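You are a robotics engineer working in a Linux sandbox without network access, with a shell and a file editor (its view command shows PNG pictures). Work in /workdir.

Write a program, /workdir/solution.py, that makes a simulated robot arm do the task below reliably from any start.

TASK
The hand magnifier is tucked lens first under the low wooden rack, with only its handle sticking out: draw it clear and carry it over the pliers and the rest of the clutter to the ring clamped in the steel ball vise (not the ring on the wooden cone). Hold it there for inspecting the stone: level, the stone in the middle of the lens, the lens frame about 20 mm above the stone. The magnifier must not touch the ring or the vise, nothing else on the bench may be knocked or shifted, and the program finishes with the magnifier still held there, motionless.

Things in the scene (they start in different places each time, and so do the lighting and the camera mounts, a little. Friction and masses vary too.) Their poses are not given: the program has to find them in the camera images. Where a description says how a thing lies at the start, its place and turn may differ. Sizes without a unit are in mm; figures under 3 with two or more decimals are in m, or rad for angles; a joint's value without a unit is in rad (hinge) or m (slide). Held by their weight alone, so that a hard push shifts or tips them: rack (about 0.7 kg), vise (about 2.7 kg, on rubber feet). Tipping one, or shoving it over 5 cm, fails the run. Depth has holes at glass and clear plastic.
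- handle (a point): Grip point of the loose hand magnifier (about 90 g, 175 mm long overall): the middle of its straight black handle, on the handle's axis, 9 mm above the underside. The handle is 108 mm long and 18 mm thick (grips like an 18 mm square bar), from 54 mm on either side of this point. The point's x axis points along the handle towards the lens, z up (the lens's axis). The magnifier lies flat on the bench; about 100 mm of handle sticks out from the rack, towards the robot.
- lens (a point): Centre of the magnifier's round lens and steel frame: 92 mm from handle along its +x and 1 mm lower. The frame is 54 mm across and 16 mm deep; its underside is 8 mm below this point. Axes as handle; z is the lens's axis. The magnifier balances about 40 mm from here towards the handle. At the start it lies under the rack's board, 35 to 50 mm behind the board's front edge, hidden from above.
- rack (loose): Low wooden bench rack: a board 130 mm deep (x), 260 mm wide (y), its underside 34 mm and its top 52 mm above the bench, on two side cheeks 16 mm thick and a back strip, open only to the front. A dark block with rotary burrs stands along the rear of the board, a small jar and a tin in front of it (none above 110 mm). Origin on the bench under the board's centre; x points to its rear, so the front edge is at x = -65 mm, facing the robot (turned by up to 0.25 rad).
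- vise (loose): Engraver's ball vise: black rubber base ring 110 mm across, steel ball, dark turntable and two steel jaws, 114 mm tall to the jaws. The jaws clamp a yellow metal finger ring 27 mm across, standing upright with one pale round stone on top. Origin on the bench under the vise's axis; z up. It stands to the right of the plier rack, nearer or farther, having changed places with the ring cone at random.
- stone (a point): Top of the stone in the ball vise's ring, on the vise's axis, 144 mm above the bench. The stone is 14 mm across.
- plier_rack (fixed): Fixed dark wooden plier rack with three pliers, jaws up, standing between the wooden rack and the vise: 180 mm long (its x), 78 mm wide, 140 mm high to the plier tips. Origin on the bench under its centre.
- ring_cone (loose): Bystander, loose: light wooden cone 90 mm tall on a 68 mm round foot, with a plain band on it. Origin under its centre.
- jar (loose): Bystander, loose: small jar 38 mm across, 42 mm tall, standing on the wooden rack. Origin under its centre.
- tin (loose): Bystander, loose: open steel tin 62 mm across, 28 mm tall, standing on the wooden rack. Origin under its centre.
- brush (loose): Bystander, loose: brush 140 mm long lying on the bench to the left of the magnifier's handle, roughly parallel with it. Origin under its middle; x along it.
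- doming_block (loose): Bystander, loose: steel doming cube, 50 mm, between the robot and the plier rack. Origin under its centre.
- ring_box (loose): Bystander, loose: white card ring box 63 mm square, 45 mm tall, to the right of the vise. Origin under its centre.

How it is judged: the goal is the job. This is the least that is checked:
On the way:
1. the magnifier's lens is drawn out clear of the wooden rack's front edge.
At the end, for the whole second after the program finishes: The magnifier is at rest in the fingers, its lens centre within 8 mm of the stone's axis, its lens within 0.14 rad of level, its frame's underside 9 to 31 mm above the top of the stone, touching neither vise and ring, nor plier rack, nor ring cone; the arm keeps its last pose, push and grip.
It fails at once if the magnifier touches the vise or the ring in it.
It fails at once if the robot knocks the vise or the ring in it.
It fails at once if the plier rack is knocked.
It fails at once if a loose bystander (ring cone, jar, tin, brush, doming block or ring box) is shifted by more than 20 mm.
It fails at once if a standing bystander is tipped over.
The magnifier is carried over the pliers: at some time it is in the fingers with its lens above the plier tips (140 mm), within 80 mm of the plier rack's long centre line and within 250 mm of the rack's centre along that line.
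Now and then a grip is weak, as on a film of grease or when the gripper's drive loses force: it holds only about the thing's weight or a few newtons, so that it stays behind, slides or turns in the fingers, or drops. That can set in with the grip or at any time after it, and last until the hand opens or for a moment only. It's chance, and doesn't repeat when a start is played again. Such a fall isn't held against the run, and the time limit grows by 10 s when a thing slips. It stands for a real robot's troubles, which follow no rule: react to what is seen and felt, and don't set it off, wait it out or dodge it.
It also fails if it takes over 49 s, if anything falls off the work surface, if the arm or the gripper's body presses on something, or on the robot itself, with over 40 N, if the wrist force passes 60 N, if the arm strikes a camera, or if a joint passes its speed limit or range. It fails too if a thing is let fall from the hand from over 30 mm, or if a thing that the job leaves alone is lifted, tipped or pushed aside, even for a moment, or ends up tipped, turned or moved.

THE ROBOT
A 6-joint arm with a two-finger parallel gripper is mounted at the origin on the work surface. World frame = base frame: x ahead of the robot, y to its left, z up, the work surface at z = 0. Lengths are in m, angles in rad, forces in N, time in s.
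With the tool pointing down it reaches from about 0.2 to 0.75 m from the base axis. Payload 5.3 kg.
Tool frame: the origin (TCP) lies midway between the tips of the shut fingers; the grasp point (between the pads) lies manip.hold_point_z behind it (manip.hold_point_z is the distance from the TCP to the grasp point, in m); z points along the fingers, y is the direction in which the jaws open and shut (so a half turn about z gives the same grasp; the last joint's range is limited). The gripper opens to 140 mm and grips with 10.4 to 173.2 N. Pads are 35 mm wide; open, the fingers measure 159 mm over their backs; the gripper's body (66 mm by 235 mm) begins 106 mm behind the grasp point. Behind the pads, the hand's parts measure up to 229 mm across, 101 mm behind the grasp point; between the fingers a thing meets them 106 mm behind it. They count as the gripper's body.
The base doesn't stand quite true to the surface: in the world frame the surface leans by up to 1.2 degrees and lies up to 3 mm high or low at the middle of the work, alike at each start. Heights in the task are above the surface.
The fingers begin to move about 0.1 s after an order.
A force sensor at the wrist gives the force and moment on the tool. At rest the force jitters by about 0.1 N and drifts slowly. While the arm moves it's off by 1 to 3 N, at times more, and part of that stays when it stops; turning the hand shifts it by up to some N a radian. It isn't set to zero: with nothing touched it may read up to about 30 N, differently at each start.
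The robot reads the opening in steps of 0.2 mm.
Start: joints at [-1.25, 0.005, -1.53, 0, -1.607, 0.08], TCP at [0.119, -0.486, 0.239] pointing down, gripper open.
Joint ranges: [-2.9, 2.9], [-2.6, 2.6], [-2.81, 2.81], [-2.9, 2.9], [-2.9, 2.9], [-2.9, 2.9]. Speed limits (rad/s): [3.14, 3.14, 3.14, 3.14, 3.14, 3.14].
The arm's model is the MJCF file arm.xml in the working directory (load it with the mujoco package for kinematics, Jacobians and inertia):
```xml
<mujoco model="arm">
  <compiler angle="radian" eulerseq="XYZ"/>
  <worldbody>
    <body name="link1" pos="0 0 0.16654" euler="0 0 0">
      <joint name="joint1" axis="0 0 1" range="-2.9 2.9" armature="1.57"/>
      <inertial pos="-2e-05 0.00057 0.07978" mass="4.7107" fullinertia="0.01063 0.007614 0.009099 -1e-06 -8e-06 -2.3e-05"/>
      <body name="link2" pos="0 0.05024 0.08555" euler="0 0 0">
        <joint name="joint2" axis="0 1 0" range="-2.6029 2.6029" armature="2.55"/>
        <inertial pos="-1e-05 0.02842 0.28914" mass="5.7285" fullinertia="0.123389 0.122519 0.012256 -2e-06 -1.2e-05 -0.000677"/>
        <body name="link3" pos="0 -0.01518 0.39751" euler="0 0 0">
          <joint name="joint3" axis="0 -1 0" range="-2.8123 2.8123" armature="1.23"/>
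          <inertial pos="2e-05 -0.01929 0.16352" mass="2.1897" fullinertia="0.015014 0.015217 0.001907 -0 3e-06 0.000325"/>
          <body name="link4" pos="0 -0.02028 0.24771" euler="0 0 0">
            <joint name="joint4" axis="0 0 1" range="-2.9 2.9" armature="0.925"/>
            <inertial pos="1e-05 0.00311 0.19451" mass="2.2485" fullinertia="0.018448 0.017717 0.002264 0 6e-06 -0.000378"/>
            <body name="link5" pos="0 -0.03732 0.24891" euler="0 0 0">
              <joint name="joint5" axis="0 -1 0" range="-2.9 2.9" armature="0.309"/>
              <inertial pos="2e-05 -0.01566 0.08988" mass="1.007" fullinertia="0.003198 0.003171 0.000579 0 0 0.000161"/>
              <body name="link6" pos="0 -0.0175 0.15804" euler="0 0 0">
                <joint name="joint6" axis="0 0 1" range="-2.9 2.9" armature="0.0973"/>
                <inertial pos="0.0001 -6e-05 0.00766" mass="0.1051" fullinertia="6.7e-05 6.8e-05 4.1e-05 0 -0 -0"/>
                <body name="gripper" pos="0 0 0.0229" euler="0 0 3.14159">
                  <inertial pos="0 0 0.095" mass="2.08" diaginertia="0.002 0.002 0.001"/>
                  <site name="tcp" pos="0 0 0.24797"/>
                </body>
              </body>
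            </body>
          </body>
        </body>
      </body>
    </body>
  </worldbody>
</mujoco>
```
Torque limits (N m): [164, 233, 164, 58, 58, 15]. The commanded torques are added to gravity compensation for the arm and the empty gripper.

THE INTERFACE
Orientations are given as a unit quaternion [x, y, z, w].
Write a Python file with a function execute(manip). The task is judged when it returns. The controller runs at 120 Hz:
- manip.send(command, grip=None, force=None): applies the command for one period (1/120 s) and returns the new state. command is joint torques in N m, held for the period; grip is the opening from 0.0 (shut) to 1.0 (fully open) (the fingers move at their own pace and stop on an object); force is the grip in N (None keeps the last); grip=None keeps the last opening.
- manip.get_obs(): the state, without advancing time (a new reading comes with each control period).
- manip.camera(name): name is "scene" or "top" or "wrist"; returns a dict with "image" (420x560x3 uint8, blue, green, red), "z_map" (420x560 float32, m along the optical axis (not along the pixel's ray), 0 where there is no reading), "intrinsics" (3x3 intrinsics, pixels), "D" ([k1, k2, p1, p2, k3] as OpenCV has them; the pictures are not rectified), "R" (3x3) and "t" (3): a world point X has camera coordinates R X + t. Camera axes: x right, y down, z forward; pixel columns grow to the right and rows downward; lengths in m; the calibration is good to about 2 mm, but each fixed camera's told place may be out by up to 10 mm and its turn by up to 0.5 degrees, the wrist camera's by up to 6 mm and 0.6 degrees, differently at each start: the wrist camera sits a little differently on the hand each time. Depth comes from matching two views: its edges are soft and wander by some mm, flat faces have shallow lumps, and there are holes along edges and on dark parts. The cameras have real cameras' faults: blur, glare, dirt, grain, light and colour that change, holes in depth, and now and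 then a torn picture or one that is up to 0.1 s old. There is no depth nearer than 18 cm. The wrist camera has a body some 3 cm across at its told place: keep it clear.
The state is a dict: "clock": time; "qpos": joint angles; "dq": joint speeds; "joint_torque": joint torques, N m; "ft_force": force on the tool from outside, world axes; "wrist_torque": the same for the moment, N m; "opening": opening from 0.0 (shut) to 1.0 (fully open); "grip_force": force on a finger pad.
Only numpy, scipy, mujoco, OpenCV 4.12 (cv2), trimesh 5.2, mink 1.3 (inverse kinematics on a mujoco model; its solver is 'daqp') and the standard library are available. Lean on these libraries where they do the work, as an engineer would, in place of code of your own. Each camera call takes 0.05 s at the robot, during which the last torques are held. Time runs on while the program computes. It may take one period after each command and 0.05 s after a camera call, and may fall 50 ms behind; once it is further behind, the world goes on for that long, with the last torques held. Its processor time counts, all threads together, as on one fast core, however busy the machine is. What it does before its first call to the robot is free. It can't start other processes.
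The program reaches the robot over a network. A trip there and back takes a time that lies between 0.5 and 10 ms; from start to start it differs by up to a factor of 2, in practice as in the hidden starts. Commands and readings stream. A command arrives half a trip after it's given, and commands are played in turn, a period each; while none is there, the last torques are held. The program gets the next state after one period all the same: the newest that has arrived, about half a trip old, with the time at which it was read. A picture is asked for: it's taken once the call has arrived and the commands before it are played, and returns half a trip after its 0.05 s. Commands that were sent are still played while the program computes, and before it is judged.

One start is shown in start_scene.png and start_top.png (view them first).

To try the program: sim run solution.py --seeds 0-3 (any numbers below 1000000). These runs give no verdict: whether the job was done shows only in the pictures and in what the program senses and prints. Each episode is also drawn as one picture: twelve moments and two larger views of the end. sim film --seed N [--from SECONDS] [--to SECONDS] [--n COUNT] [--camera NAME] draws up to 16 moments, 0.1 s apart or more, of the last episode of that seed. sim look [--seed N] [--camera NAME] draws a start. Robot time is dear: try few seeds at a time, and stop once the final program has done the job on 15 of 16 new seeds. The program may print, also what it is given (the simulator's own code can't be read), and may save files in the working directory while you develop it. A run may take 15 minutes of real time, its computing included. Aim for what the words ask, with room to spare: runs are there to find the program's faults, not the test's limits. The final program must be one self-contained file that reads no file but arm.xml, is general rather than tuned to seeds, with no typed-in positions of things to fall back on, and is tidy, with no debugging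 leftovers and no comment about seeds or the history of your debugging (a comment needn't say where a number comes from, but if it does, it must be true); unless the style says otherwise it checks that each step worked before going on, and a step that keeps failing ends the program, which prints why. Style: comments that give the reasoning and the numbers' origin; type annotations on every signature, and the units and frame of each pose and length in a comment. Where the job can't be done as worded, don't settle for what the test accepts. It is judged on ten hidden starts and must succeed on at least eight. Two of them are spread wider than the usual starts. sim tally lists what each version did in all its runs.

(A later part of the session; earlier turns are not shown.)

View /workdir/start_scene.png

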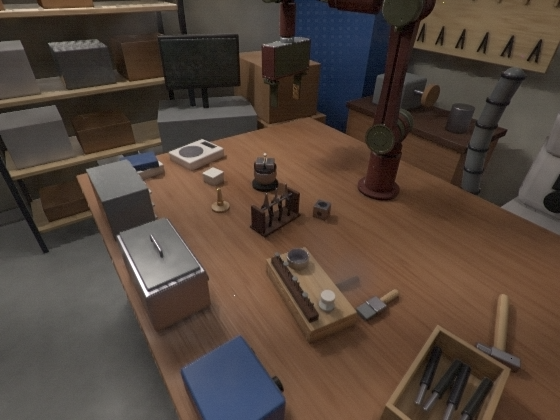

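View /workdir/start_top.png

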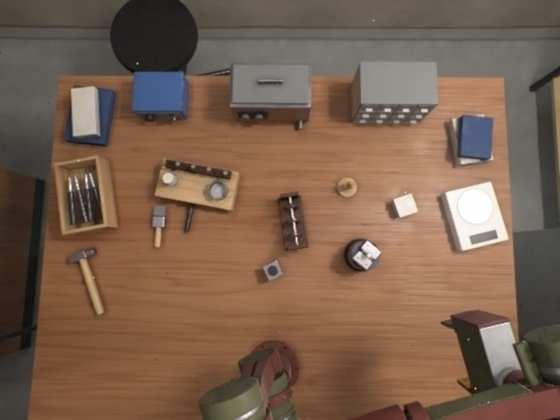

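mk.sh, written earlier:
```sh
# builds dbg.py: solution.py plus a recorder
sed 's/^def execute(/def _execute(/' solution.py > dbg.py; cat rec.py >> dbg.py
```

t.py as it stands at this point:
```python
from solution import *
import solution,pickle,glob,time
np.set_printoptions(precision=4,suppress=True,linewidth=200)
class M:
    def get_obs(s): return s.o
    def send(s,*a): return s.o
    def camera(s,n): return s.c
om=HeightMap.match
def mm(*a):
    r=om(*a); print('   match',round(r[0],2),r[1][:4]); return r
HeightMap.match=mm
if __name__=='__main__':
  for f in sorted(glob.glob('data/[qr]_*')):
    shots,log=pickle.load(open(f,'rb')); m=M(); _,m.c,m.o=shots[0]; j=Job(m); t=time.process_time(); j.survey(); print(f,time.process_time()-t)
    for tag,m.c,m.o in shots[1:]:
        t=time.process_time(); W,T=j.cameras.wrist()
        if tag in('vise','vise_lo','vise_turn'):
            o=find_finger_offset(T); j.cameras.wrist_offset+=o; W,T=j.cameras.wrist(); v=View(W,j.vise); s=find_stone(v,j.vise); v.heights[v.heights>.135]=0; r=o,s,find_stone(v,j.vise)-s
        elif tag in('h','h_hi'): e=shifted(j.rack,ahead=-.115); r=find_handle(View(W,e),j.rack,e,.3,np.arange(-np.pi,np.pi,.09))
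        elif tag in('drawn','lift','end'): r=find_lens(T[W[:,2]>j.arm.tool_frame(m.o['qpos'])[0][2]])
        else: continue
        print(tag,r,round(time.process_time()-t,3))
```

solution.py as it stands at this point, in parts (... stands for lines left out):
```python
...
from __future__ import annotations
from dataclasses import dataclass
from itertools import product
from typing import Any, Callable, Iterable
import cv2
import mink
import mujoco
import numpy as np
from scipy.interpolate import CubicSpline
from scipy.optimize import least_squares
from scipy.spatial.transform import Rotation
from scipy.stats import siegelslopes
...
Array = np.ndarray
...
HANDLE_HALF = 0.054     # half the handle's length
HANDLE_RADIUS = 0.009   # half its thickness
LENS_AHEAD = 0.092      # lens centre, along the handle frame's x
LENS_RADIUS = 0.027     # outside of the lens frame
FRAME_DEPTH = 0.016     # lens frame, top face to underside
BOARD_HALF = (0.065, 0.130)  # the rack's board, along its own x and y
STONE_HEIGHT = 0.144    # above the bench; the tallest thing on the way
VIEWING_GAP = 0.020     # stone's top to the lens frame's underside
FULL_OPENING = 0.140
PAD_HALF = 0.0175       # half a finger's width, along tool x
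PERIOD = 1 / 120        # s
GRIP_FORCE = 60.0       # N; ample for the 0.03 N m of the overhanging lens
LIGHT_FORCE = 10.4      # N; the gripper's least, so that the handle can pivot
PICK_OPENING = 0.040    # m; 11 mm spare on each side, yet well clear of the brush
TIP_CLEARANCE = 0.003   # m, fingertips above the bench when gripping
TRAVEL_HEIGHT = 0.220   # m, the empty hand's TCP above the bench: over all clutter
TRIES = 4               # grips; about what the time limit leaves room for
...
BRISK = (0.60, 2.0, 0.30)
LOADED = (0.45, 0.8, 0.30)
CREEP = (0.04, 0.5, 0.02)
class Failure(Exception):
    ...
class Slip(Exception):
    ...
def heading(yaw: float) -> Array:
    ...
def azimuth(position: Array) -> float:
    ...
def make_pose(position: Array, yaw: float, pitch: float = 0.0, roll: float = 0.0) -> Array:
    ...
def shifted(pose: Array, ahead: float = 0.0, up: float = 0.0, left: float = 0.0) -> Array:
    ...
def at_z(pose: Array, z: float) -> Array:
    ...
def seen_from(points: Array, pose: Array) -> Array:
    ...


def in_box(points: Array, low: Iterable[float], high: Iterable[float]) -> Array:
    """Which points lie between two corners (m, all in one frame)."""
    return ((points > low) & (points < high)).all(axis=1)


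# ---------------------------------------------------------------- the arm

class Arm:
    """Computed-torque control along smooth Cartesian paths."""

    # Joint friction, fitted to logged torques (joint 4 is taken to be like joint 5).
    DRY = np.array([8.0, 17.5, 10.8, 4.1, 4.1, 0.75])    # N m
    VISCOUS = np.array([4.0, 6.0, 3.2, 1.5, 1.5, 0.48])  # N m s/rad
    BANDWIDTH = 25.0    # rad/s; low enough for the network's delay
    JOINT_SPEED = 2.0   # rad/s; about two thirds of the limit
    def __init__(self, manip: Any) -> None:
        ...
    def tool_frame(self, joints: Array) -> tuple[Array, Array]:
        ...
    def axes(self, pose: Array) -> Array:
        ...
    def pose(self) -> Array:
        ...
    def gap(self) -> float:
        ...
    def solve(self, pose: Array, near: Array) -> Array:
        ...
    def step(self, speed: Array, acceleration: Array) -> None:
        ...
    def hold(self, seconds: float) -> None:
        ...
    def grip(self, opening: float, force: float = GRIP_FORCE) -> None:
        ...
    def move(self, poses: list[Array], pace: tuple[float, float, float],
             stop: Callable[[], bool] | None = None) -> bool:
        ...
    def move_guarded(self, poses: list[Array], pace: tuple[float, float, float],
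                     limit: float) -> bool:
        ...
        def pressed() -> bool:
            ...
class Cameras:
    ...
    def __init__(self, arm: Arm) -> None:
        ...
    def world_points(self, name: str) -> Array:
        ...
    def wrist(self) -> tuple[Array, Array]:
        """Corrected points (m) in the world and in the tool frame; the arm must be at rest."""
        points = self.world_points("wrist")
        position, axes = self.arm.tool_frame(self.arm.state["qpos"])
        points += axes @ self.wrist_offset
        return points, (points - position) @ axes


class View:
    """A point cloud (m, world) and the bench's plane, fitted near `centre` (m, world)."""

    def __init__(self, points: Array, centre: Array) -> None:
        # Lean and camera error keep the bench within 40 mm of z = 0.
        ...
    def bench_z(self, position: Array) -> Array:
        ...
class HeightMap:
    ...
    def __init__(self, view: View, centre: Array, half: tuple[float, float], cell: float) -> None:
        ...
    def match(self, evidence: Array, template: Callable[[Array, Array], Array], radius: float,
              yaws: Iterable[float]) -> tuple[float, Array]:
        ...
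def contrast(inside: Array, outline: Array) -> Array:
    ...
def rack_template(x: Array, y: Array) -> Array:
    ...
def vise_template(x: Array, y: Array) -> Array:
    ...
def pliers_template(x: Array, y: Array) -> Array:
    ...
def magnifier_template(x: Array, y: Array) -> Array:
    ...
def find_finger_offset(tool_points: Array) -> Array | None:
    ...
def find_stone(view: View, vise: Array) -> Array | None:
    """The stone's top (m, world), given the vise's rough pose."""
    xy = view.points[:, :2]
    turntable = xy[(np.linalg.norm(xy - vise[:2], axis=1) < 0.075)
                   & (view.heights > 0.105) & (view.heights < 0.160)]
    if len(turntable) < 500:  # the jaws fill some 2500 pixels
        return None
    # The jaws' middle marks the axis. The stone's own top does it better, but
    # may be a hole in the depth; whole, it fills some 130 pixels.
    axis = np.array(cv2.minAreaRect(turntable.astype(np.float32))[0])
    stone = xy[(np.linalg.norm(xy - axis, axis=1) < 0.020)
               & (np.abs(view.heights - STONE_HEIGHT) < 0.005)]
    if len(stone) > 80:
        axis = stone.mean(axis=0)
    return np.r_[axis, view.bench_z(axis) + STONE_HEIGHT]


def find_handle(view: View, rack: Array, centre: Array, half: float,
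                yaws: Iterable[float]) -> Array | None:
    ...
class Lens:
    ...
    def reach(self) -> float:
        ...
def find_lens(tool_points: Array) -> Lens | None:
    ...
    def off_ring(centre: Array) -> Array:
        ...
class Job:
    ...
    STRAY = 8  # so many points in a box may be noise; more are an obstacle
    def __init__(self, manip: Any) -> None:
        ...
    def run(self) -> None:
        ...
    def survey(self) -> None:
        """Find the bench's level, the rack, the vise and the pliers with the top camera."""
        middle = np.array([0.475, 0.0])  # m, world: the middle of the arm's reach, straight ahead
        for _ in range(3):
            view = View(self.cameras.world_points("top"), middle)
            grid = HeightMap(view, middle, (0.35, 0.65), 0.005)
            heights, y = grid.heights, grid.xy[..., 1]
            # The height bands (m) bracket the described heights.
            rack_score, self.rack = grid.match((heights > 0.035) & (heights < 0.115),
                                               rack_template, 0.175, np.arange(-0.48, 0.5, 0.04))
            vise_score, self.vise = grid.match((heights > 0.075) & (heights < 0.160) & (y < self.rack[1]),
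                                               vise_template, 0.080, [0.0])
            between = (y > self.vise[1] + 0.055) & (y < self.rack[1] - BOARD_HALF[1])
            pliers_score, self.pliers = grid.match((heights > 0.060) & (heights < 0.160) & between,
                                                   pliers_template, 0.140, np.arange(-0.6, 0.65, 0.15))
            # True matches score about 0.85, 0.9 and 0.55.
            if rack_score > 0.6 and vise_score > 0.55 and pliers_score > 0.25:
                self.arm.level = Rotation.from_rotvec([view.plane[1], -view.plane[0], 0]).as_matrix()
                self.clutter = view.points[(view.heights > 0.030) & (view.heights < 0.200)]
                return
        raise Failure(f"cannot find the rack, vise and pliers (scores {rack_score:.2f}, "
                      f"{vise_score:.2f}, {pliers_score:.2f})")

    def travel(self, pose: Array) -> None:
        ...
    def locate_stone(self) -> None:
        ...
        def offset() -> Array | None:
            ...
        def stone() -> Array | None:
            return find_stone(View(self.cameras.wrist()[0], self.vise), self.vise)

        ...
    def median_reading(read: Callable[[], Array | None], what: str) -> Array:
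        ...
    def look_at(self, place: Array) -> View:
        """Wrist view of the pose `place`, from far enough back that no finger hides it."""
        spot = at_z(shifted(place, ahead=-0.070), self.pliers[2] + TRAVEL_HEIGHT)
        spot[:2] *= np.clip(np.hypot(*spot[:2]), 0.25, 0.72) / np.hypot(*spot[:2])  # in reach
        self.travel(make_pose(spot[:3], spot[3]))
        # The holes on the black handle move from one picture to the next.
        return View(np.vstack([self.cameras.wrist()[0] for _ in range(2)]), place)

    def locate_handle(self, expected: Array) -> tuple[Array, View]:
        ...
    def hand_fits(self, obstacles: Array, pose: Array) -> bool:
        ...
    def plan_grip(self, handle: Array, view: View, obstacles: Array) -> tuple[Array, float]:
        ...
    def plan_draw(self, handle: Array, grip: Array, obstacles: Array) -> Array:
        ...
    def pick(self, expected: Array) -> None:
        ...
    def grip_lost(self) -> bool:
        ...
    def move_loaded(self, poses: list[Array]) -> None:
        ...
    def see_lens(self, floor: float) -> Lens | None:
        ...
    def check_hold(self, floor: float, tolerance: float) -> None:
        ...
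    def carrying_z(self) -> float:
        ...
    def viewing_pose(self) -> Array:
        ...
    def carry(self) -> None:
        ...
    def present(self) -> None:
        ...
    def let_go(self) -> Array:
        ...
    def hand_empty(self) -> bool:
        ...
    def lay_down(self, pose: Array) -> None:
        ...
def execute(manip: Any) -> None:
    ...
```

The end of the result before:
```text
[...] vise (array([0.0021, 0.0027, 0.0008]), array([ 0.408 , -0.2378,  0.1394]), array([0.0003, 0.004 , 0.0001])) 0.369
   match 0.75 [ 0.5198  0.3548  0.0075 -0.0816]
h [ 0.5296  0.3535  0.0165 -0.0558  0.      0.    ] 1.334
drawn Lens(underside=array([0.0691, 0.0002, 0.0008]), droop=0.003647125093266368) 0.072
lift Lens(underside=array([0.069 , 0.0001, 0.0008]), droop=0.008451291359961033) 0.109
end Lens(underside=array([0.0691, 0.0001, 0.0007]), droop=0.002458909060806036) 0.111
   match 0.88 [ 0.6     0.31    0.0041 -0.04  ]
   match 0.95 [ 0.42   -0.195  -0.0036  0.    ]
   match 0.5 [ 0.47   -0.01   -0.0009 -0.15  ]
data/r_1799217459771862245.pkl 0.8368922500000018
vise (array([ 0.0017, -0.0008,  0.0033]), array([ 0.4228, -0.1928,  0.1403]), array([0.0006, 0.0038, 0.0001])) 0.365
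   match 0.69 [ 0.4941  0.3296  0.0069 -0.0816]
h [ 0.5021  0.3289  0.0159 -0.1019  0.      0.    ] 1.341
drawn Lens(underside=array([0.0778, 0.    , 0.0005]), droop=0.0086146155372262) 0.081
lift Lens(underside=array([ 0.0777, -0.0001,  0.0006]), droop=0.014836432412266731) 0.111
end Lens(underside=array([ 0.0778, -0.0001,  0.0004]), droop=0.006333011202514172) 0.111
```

```bash
cd /workdir; python - <<'E'
s=open('solution.py').read()
a=s.index("    xy = view.points[:, :2]\n    turntable"); b=s.index("    stone = xy[")
s=s[:a]+'''    grid = HeightMap(view, vise, (0.075, 0.075), 0.0015)
    # The turntable is some 90 mm high; the opening removes stray edge points.
    high = cv2.morphologyEx((grid.heights > 0.085).astype(np.uint8), cv2.MORPH_OPEN, np.ones((3, 3)))
    turntable = grid.xy[(high > 0) & (np.linalg.norm(grid.xy - vise[:2], axis=2) < 0.072)]
    if len(turntable) < 1200:  # whole, it fills some 2800 cells
        return None
    # Its middle marks the axis. The stone's own top does that better, but may
    # be a hole in the depth; whole, it fills some 150 pixels.
    outline = cv2.moments(cv2.convexHull(turntable.astype(np.float32)))
    axis = np.array([outline["m10"], outline["m01"]]) / outline["m00"]
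    xy = view.points[:, :2]
'''+s[b:]
s=s.replace("axis=1) < 0.020)\n               & (np.abs(view.heights","axis=1) < 0.015)\n               & (np.abs(view.heights").replace("len(stone) > 80","len(stone) > 100")
s=s.replace("    return ((points > low) & (points < high)).all(axis=1)","    return np.all([(column > a) & (column < b) for column, a, b in zip(points.T, low, high)], axis=0)")
open('solution.py','w').write(s)
E
sed -i 's/v.heights\[v.heights>.135\]=0;/print(((abs(v.heights-.144)<.005)\&(np.linalg.norm(v.points-s,axis=1)<.02)).sum(),(HeightMap(v,s,(.06,.06),.0015).heights>.085).sum()); v.heights[(v.heights>.135)\&(v.heights<.16)]=.12;/' t.py; python t.py | grep -B1 ^vise; sh mk.sh; sim run dbg.py --seeds 8-11
```

```text
184 2827
vise_lo (array([ 0.0049, -0.0006, -0.0006]), array([ 0.5986, -0.3621,  0.1384]), array([-0.0007,  0.0021,  0.0001])) 0.511
118 2908
vise_turn (array([0.0002, 0.0001, 0.0003]), array([ 0.5967, -0.3609,  0.138 ]), array([-0.0003,  0.0002,  0.    ])) 0.238
--
173 2847
vise_lo (array([ 0.006 ,  0.    , -0.0021]), array([ 0.5358, -0.419 ,  0.1371]), array([-0.0006,  0.0013,  0.    ])) 0.258
112 2924
vise_turn (array([-0.0002,  0.0001, -0.0001]), array([ 0.5369, -0.4183,  0.1371]), array([ 0.0002, -0.0003, -0.    ])) 0.273
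--
175 2918
vise_lo (array([ 0.0038,  0.0053, -0.0003]), array([ 0.5324, -0.1627,  0.1422]), array([-0.0027,  0.003 ,  0.0001])) 0.285
127 2844
vise_turn (array([ 0.    , -0.0001, -0.0001]), array([ 0.5321, -0.1625,  0.1423]), array([-0.    ,  0.0004,  0.    ])) 0.241
--
157 2839
vise (array([ 0.0011,  0.0009, -0.0059]), array([ 0.5824, -0.389 ,  0.1362]), array([-0.0032,  0.0016,  0.    ])) 0.32
--
161 2833
vise (array([-0.0028, -0.0003, -0.0023]), array([ 0.4166, -0.3503,  0.1369]), array([-0.0056,  0.0056,  0.0001])) 0.244
--
146 2868
vise (array([0.0021, 0.0027, 0.0008]), array([ 0.408 , -0.2378,  0.1394]), array([-0.0047,  0.0028,  0.0001])) 0.317
--
156 2868
vise (array([ 0.0017, -0.0008,  0.0033]), array([ 0.4228, -0.1928,  0.1403]), array([-0.0055,  0.0021,  0.    ])) 0.27
seed 8: ran (5.81 s, 0.35 s of it while the program computed)
  peaks (forces smoothed over 0.04 s; joint_speed as a share of its limit): {'wrist_N': 2.94, 'joint_speed': 0.39}
  printed:
    data/s_218228492.pkl
      0.11 match (0.8924113512039185, array([0.625 , 0.305 , 0.0115, 0.16  , 0.    , 0.    ]))
      0.11 match (0.9491020441055298, array([ 0.595 , -0.29  ,  0.0002,  0.    ,  0.    ,  0.    ]))
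      0.11 match (0.5175040364265442, array([ 0.525 , -0.08  ,  0.0035, -0.15  ,  0.    ,  0.    ]))
      2.16 med [ 0.003   0.003  -0.0002]
      2.33 med [ 0.5967 -0.2879  0.1406]
      4.32 match (0.6958203911781311, array([0.5125, 0.2877, 0.0069, 0.1   , 0.    , 0.    ]))
      4.32 find_handle [0.5184 0.2884 0.0159 0.1092 0.     0.    ]
      4.32 grip (array([0.5344, 0.2903, 0.01  , 0.1092, 0.    , 0.    ]), 0.015999999999999986)
    Stopped: no room to draw the magnifier out
seed 9: ran (5.68 s, 0.38 s of it while the program computed)
  peaks (forces smoothed over 0.04 s; joint_speed as a share of its limit): {'wrist_N': 2.85, 'joint_speed': 0.4}
  printed:
    data/s_218228491.pkl
      0.11 match (0.8856562972068787, array([0.63  , 0.265 , 0.0069, 0.12  , 0.    , 0.    ]))
      0.11 match (0.9240864515304565, array([ 0.575 , -0.295 , -0.0037,  0.    ,  0.    ,  0.    ]))
      0.11 match (0.4975350797176361, array([ 0.455 , -0.015 ,  0.0002,  0.3   ,  0.    ,  0.    ]))
      2.11 med [ 0.0011 -0.0014 -0.0006]
      2.29 med [ 0.567  -0.3016  0.1401]
      4.17 match (0.681538462638855, array([0.5048, 0.2612, 0.0063, 0.24  , 0.    , 0.    ]))
      4.17 find_handle [0.5093 0.2617 0.0153 0.2438 0.     0.    ]
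      4.17 grip (array([0.523 , 0.2652, 0.0096, 0.2438, 0.    , 0.    ]), 0.013999999999999985)
    Stopped: no room to draw the magnifier out
seed 10: ran (14.82 s, 0.39 s of it while the program computed)
  peaks (forces smoothed over 0.04 s; joint_speed as a share of its limit): {'wrist_N': 4.28, 'joint_speed': 0.42}
  printed:
    data/s_218228540.pkl
      0.06 match (0.8896653056144714, array([ 0.685 ,  0.215 ,  0.0116, -0.2   ,  0.    ,  0.    ]))
      0.06 match (0.9161552786827087, array([ 0.46  , -0.285 , -0.0024,  0.    ,  0.    ,  0.    ]))
      0.06 match (0.5439444780349731, array([ 0.5   , -0.055 ,  0.0037,  0.3   ,  0.    ,  0.    ]))
      1.84 med [ 0.0051  0.005  -0.0044]
      2.02 med [ 0.4607 -0.2914  0.1384]
      3.89 match (0.7538699507713318, array([ 0.5553,  0.2088,  0.0045, -0.08  ,  0.    ,  0.    ]))
      3.89 find_handle [ 0.5716  0.2077  0.0135 -0.082   0.      0.    ]
      3.89 grip (array([ 0.5916,  0.2062,  0.0077, -0.082 ,  0.    ,  0.    ]), 0.01999999999999999)
      8.25 find_lens Lens(underside=array([0.0699, 0.0002, 0.0029]), droop=-0.015250537544488907)
      8.80 find_lens Lens(underside=array([0.0699, 0.0002, 0.003 ]), droop=-0.018365077674388885)
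      10.25 find_lens Lens(underside=array([0.0699, 0.0001, 0.0029]), droop=-0.015899837017059326)
      12.42 find_lens Lens(underside=array([0.07  , 0.0001, 0.0029]), droop=-0.018979275599122047)
      13.43 find_lens Lens(underside=array([0.0699, 0.0001, 0.0029]), droop=-0.014048989862203598)
    Holding the lens 20.7 mm above the stone, 0.1 mm off its axis.
seed 11: ran (5.12 s, 0.37 s of it while the program computed)
  peaks (forces smoothed over 0.04 s; joint_speed as a share of its limit): {'wrist_N': 4.31, 'joint_speed': 0.61}
  printed:
    data/s_218228521.pkl
      0.11 match (0.9200704097747803, array([ 0.515 ,  0.18  ,  0.0052, -0.24  ,  0.    ,  0.    ]))
      0.11 match (0.8388634920120239, array([ 0.335 , -0.335 , -0.0043,  0.    ,  0.    ,  0.    ]))
      0.11 match (0.5679864287376404, array([ 0.435 , -0.155 , -0.0009,  0.    ,  0.    ,  0.    ]))
      1.54 med [ 0.0056 -0.0012 -0.0019]
      1.73 med [ 0.3436 -0.3374  0.139 ]
      3.62 match (0.7547468543052673, array([ 0.4103,  0.2383,  0.0061, -0.3   ,  0.    ,  0.    ]))
      3.62 find_handle [ 0.4163  0.2358  0.0151 -0.3187  0.      0.    ]
      3.62 grip (array([ 0.4391,  0.2284,  0.0091, -0.3187,  0.    ,  0.    ]), 0.023999999999999994)
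    Stopped: no room to draw the magnifier out
seed 8 drawn, picture: /workdir/pics/film_15_8.png
seed 9 drawn, picture: /workdir/pics/film_15_9.png
seed 10 drawn, picture: /workdir/pics/film_15_10.png
seed 11 drawn, picture: /workdir/pics/film_15_11.png
4 run
```

```bash
cd /workdir; cat > t2.py <<'E'
from t import *
ims=[]
for f in sorted(glob.glob('data/s_*')):
    shots,log=pickle.load(open(f,'rb')); m=M(); _,m.c,m.o=shots[0]; j=Job(m); j.survey()
    _,m.c,m.o=shots[1]; j.cameras.wrist_offset=find_finger_offset(j.cameras.wrist()[1]); v=View(j.cameras.wrist()[0],j.vise); s=find_stone(v,j.vise)
    H=HeightMap(v,s,(.075,.075),.0015).heights; im=cv2.resize(cv2.applyColorMap(np.clip((H-.06)/.09*255,0,255).astype(np.uint8),cv2.COLORMAP_TURBO),None,fx=4,fy=4,interpolation=0); cv2.circle(im,(202,202),120,(255,255,255)); ims.append(im)
    W=[]
    for _,m.c,m.o in shots[7:9]: W.append(j.cameras.wrist()[0])
    e=shifted(j.rack,ahead=-.115); view=View(np.vstack(W),e); handle=find_handle(view,j.rack,e,.17,e[3]+np.arange(-.42,.45,.06))
    raised = view.points[(view.heights > 0.008) & (view.heights < TRAVEL_HEIGHT - 0.04)]
    local = (raised - handle[:3]) @ j.arm.axes(handle)
    itself = (in_box(local, (-0.065, -0.015, -0.015), (0.070, 0.015, 1))| in_box(local, (0.058, -0.033, -0.015), (0.125, 0.033, 1)))
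    print(local[~itself&(in_box(local,(-.12,-.04,-1),(-.04,.04,1))|in_box(local,(-.13,-.13,-1),(.05,.13,-.1)))][::4]*1000)
    b=seen_from(j.clutter,shifted(handle,ahead=-.054)); print('lane',in_box(b,(-.11,-.03,-1),(0,.03,1)).sum())
cv2.imwrite('pics/a.png',np.hstack(ims))
E
python t2.py | grep -v match
```

View /workdir/pics/a.png

```text
[[ -83.225   -35.2194  -95.8958]
 [ -93.6017  -29.5442 -116.7348]
 [ -63.6309   29.278  -169.6751]
 [ -64.1331  -23.0073 -168.8818]
 [ -99.0498   50.4668 -134.8186]]
lane 0
[[ -78.8774   31.7578 -151.793 ]
 [-111.9133   57.4221 -109.1171]
 [ -99.6164  -21.2178 -171.0046]]
lane 0
[[ -76.8641    0.5249 -163.9871]
 [ -77.3221    8.7847 -163.6027]
 [ -99.6137   86.2873 -115.7512]
 [ -69.3419   61.7934 -168.2181]]
lane 0
[[ -86.7479  -89.3945 -108.2172]
 [-108.7246    3.2054 -130.1198]]
lane 0
```

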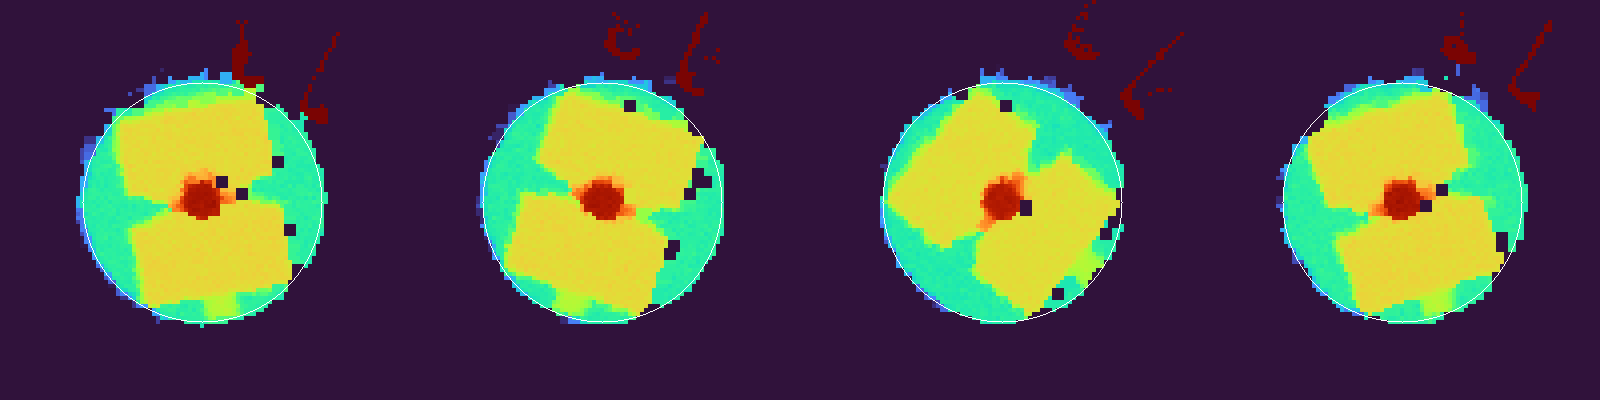

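```bash
cd /workdir; python - <<'E'
s=open('solution.py').read()
s=s.replace('''        return points, (points - position) @ axes

''','''        return points, (points - position) @ axes

    def beyond_hand(self) -> Array:
        """The wrist camera's points (m, world), less the fingers and their blurred tips."""
        world, tool = self.wrist()
        return world[tool[:, 2] > 0.040]

''')
s=s.replace("View(self.cameras.wrist()[0], self.vise)","View(self.cameras.beyond_hand(), self.vise)").replace("[self.cameras.wrist()[0] for","[self.cameras.beyond_hand() for")
s=s.replace('''# ---------------------------------------------------------------- the arm
''','''def without_specks(points: Array, cube: float) -> Array:
    """Drop the lone points (m) that depth edges scatter in mid-air: under 4 in a `cube` (m)."""
    keys = np.floor(points / cube).astype(np.int64) @ [1, 10 ** 4, 10 ** 8]
    _, which, counts = np.unique(keys, return_inverse=True, return_counts=True)
    return points[counts[which] >= 4]


# ---------------------------------------------------------------- the arm
''')
s=s.replace("raised = view.points[(view.heights > 0.008) & (view.heights < TRAVEL_HEIGHT - 0.04)]","raised = without_specks(view.points[view.heights > 0.008], 0.005)")
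s=s.replace("self.clutter = view.points[(view.heights > 0.030) & (view.heights < 0.200)]","tall = (view.heights > 0.035) & (view.heights < 0.200)\n                self.clutter = without_specks(view.points[tall], 0.012)")
open('solution.py','w').write(s)
E
sed -i 's/v=View(W,j.vise)/v=View(W[T[:,2]>.04],j.vise)/' t.py;python t.py | grep ^vise; sed -i 's/raised = .*/raised = without_specks(view.points[view.heights > 0.008], 0.005)/; s/W.append(j.cameras.wrist()\[0\])/W.append(j.cameras.beyond_hand())/' t2.py; python t2.py | grep -v match; rm data/s_*; sh mk.sh;  sim run dbg.py --seeds 8,9,11-16 | grep -v -e match -e ' med '
```

```text
vise_lo (array([ 0.0049, -0.0006, -0.0006]), array([ 0.5986, -0.3621,  0.1384]), array([0.0001, 0.0014, 0.    ])) 0.462
vise_turn (array([0.0002, 0.0001, 0.0003]), array([ 0.5967, -0.3609,  0.138 ]), array([-0.0002,  0.0005,  0.    ])) 0.29
vise_lo (array([ 0.006 ,  0.    , -0.0021]), array([ 0.5358, -0.419 ,  0.1371]), array([-0.0005,  0.0012,  0.    ])) 0.687
vise_turn (array([-0.0002,  0.0001, -0.0001]), array([ 0.5369, -0.4183,  0.1371]), array([0.0006, 0.0013, 0.    ])) 0.353
vise_lo (array([ 0.0038,  0.0053, -0.0003]), array([ 0.5324, -0.1627,  0.1422]), array([0.0005, 0.001 , 0.    ])) 0.432
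vise_turn (array([ 0.    , -0.0001, -0.0001]), array([ 0.5321, -0.1625,  0.1423]), array([-0.    ,  0.0005,  0.    ])) 0.4
vise (array([ 0.0011,  0.0009, -0.0059]), array([ 0.5824, -0.389 ,  0.1362]), array([0.0004, 0.0007, 0.    ])) 0.321
vise (array([-0.0028, -0.0003, -0.0023]), array([ 0.4166, -0.3503,  0.1369]), array([0.0002, 0.0008, 0.    ])) 0.28
vise (array([0.0021, 0.0027, 0.0008]), array([ 0.408 , -0.2378,  0.1394]), array([-0.0001,  0.0007,  0.    ])) 0.518
vise (array([ 0.0017, -0.0008,  0.0033]), array([ 0.4228, -0.1928,  0.1403]), array([-0.0002,  0.0008,  0.    ])) 0.287
[]
lane 0
[]
lane 0
[]
lane 0
[]
lane 0
seed 8: ran (15.64 s, 0.46 s of it while the program computed)
  peaks (forces smoothed over 0.04 s; joint_speed as a share of its limit): {'wrist_N': 4.31, 'joint_speed': 0.39}
  printed:
    data/s_218511179.pkl
      4.38 find_handle [0.5182 0.2883 0.0154 0.1092 0.     0.    ]
      4.38 grip (array([0.5342, 0.2902, 0.0096, 0.1092, 0.    , 0.    ]), 0.015999999999999986)
      8.74 find_lens Lens(underside=array([0.0736, 0.0001, 0.004 ]), droop=-0.008693000301718712)
      9.29 find_lens Lens(underside=array([0.0736, 0.0001, 0.0039]), droop=-0.009684065356850624)
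      10.75 find_lens Lens(underside=array([ 0.0736, -0.    ,  0.004 ]), droop=-0.009227598085999489)
      13.22 find_lens Lens(underside=array([ 0.0736, -0.    ,  0.0039]), droop=-0.007913906127214432)
      14.24 find_lens Lens(underside=array([ 0.0734, -0.    ,  0.0038]), droop=0.0030816057696938515)
    Holding the lens 21.0 mm above the stone, 0.2 mm off its axis.
seed 9: ran (15.52 s, 0.56 s of it while the program computed)
  peaks (forces smoothed over 0.04 s; joint_speed as a share of its limit): {'wrist_N': 4.27, 'joint_speed': 0.4}
  printed:
    data/s_218511203.pkl
      4.25 find_handle [0.5084 0.2616 0.0152 0.2476 0.     0.    ]
      4.25 grip (array([0.524 , 0.2656, 0.0096, 0.2476, 0.    , 0.    ]), 0.015999999999999986)
      8.56 find_lens Lens(underside=array([ 0.0725, -0.0001,  0.0034]), droop=-0.006450579036027193)
      9.11 find_lens Lens(underside=array([ 0.0724, -0.0001,  0.0035]), droop=-0.005741503555327654)
      10.57 find_lens Lens(underside=array([ 0.0724, -0.0002,  0.0034]), droop=-0.0057062129490077496)
      13.01 find_lens Lens(underside=array([ 0.0724, -0.0002,  0.0034]), droop=-0.006365899462252855)
      14.03 find_lens Lens(underside=array([ 0.0724, -0.0001,  0.0034]), droop=-0.00577026279643178)
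    Holding the lens 20.8 mm above the stone, 0.1 mm off its axis.
seed 11: ran (14.92 s, 0.44 s of it while the program computed)
  peaks (forces smoothed over 0.04 s; joint_speed as a share of its limit): {'wrist_N': 4.31, 'joint_speed': 0.61}
  printed:
    data/s_218511176.pkl
      3.67 find_handle [ 0.4177  0.2355  0.0151 -0.3169  0.      0.    ]
      3.67 grip (array([ 0.4386,  0.2288,  0.009 , -0.3169,  0.    ,  0.    ]), 0.021999999999999992)
      8.00 find_lens Lens(underside=array([ 0.0658, -0.0001,  0.0046]), droop=-0.010010496713221073)
      8.55 find_lens Lens(underside=array([ 0.0659, -0.0002,  0.0047]), droop=-0.00967383198440075)
      9.99 find_lens Lens(underside=array([ 0.0658, -0.0002,  0.0046]), droop=-0.01022438146173954)
      12.53 find_lens Lens(underside=array([ 0.0658, -0.0003,  0.0046]), droop=-0.010851058177649975)
      13.52 find_lens Lens(underside=array([ 0.066 , -0.0003,  0.0047]), droop=-0.01976674050092697)
    Holding the lens 20.4 mm above the stone, 0.5 mm off its axis.
seed 12: ran (15.92 s, 0.36 s of it while the program computed)
  peaks (forces smoothed over 0.04 s; joint_speed as a share of its limit): {'wrist_N': 4.25, 'joint_speed': 0.39}
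  printed:
    data/s_218511706.pkl
      4.47 find_handle [ 0.5195  0.265   0.0155 -0.2594  0.      0.    ]
      4.47 grip (array([ 0.5388,  0.26  ,  0.0095, -0.2594,  0.    ,  0.    ]), 0.01999999999999999)
      8.78 find_lens Lens(underside=array([ 0.0684, -0.0001,  0.0043]), droop=-0.007045631296932697)
      9.33 find_lens Lens(underside=array([ 0.0683, -0.0002,  0.0043]), droop=-0.007615776266902685)
      10.78 find_lens Lens(underside=array([ 0.0684, -0.0003,  0.0043]), droop=-0.006553872488439083)
      13.53 find_lens Lens(underside=array([ 0.0683, -0.0003,  0.0044]), droop=-0.005478064063936472)
      14.53 find_lens Lens(underside=array([ 0.0684, -0.0002,  0.0044]), droop=-0.008721856400370598)
    Holding the lens 20.8 mm above the stone, 0.3 mm off its axis.
seed 13: ran (15.32 s, 0.53 s of it while the program computed)
  peaks (forces smoothed over 0.04 s; joint_speed as a share of its limit): {'wrist_N': 4.35, 'joint_speed': 0.48}
  printed:
    data/s_218546296.pkl
      4.04 find_handle [ 0.4896  0.3706  0.0169 -0.2112  0.      0.    ]
      4.04 grip (array([ 0.5132,  0.3657,  0.0113, -0.2112,  0.    ,  0.    ]), 0.023999999999999994)
      8.34 find_lens Lens(underside=array([0.064 , 0.0007, 0.0036]), droop=-0.010722437873482704)
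      8.89 find_lens Lens(underside=array([0.064 , 0.0008, 0.0037]), droop=-0.009382189251482487)
      10.33 find_lens Lens(underside=array([0.064 , 0.0005, 0.0037]), droop=-0.01059721875935793)
      12.86 find_lens Lens(underside=array([0.064 , 0.0005, 0.0036]), droop=-0.011402033269405365)
      13.84 find_lens Lens(underside=array([0.0641, 0.0006, 0.0036]), droop=-0.01629437506198883)
    Holding the lens 20.5 mm above the stone, 0.3 mm off its axis.
seed 14: ran (14.44 s, 0.39 s of it while the program computed)
  peaks (forces smoothed over 0.04 s; joint_speed as a share of its limit): {'wrist_N': 4.31, 'joint_speed': 0.45}
  printed:
    data/s_218546784.pkl
      3.59 find_handle [0.5156 0.1236 0.0117 0.2305 0.     0.    ]
      3.59 grip (array([0.5332, 0.1278, 0.006 , 0.2305, 0.    , 0.    ]), 0.017999999999999988)
      7.88 find_lens Lens(underside=array([0.0712, 0.0002, 0.0033]), droop=-0.009874858893454075)
      8.43 find_lens Lens(underside=array([0.0712, 0.0001, 0.0033]), droop=-0.006790232844650745)
      9.88 find_lens Lens(underside=array([0.0712, 0.0001, 0.0033]), droop=-0.008239180780947208)
      12.03 find_lens Lens(underside=array([0.0712, 0.    , 0.0033]), droop=-0.009041206911206245)
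      13.04 find_lens Lens(underside=array([0.0712, 0.0001, 0.0033]), droop=-0.008599956519901752)
    Holding the lens 20.6 mm above the stone, 0.0 mm off its axis.
seed 15: ran (14.89 s, 0.36 s of it while the program computed)
  peaks (forces smoothed over 0.04 s; joint_speed as a share of its limit): {'wrist_N': 4.29, 'joint_speed': 0.44}
  printed:
    data/s_218548470.pkl
      3.81 find_handle [ 0.5286  0.1864  0.0136 -0.2714  0.      0.    ]
      3.81 grip (array([ 0.5479,  0.1812,  0.0076, -0.2714,  0.    ,  0.    ]), 0.01999999999999999)
      8.13 find_lens Lens(underside=array([ 0.0706, -0.    ,  0.0038]), droop=0.001603059470653534)
      8.68 find_lens Lens(underside=array([ 0.0705, -0.0001,  0.0038]), droop=0.001929930760525167)
      10.14 find_lens Lens(underside=array([ 0.0707, -0.0002,  0.0039]), droop=-0.007721611764281988)
      12.47 find_lens Lens(underside=array([ 0.0705, -0.0002,  0.0038]), droop=0.0023372983559966087)
      13.49 find_lens Lens(underside=array([ 0.0704, -0.0001,  0.0038]), droop=0.001594106201082468)
    Holding the lens 20.7 mm above the stone, 0.1 mm off its axis.
seed 16: ran (14.71 s, 0.43 s of it while the program computed)
  peaks (forces smoothed over 0.04 s; joint_speed as a share of its limit): {'wrist_N': 4.26, 'joint_speed': 0.53}
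  printed:
    data/s_218551757.pkl
      3.72 find_handle [ 0.4856  0.2145  0.0146 -0.0005  0.      0.    ]
      3.72 grip (array([ 0.5017,  0.2145,  0.0087, -0.0005,  0.    ,  0.    ]), 0.015999999999999986)
      8.10 find_lens Lens(underside=array([ 0.072 , -0.0001,  0.0044]), droop=-0.0014691654359921813)
      8.66 find_lens Lens(underside=array([ 0.0719, -0.0001,  0.0044]), droop=-0.0017456429777666926)
      10.12 find_lens Lens(underside=array([ 0.072 , -0.0002,  0.0044]), droop=-0.0031073845457285643)
      12.29 find_lens Lens(underside=array([ 0.072 , -0.0003,  0.0044]), droop=-0.0020977547392249107)
      13.31 find_lens Lens(underside=array([ 0.072 , -0.0002,  0.0044]), droop=-0.0008948143222369254)
    Holding the lens 20.5 mm above the stone, 0.1 mm off its axis.
seed 8 drawn, picture: /workdir/pics/film_23_8.png
seed 9 drawn, picture: /workdir/pics/film_23_9.png
seed 11 drawn, picture: /workdir/pics/film_23_11.png
seed 12 drawn, picture: /workdir/pics/film_23_12.png
seed 13 drawn, picture: /workdir/pics/film_23_13.png
seed 14 drawn, picture: /workdir/pics/film_23_14.png
seed 15 drawn, picture: /workdir/pics/film_23_15.png
seed 16 drawn, picture: /workdir/pics/film_23_16.png
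8 run
```

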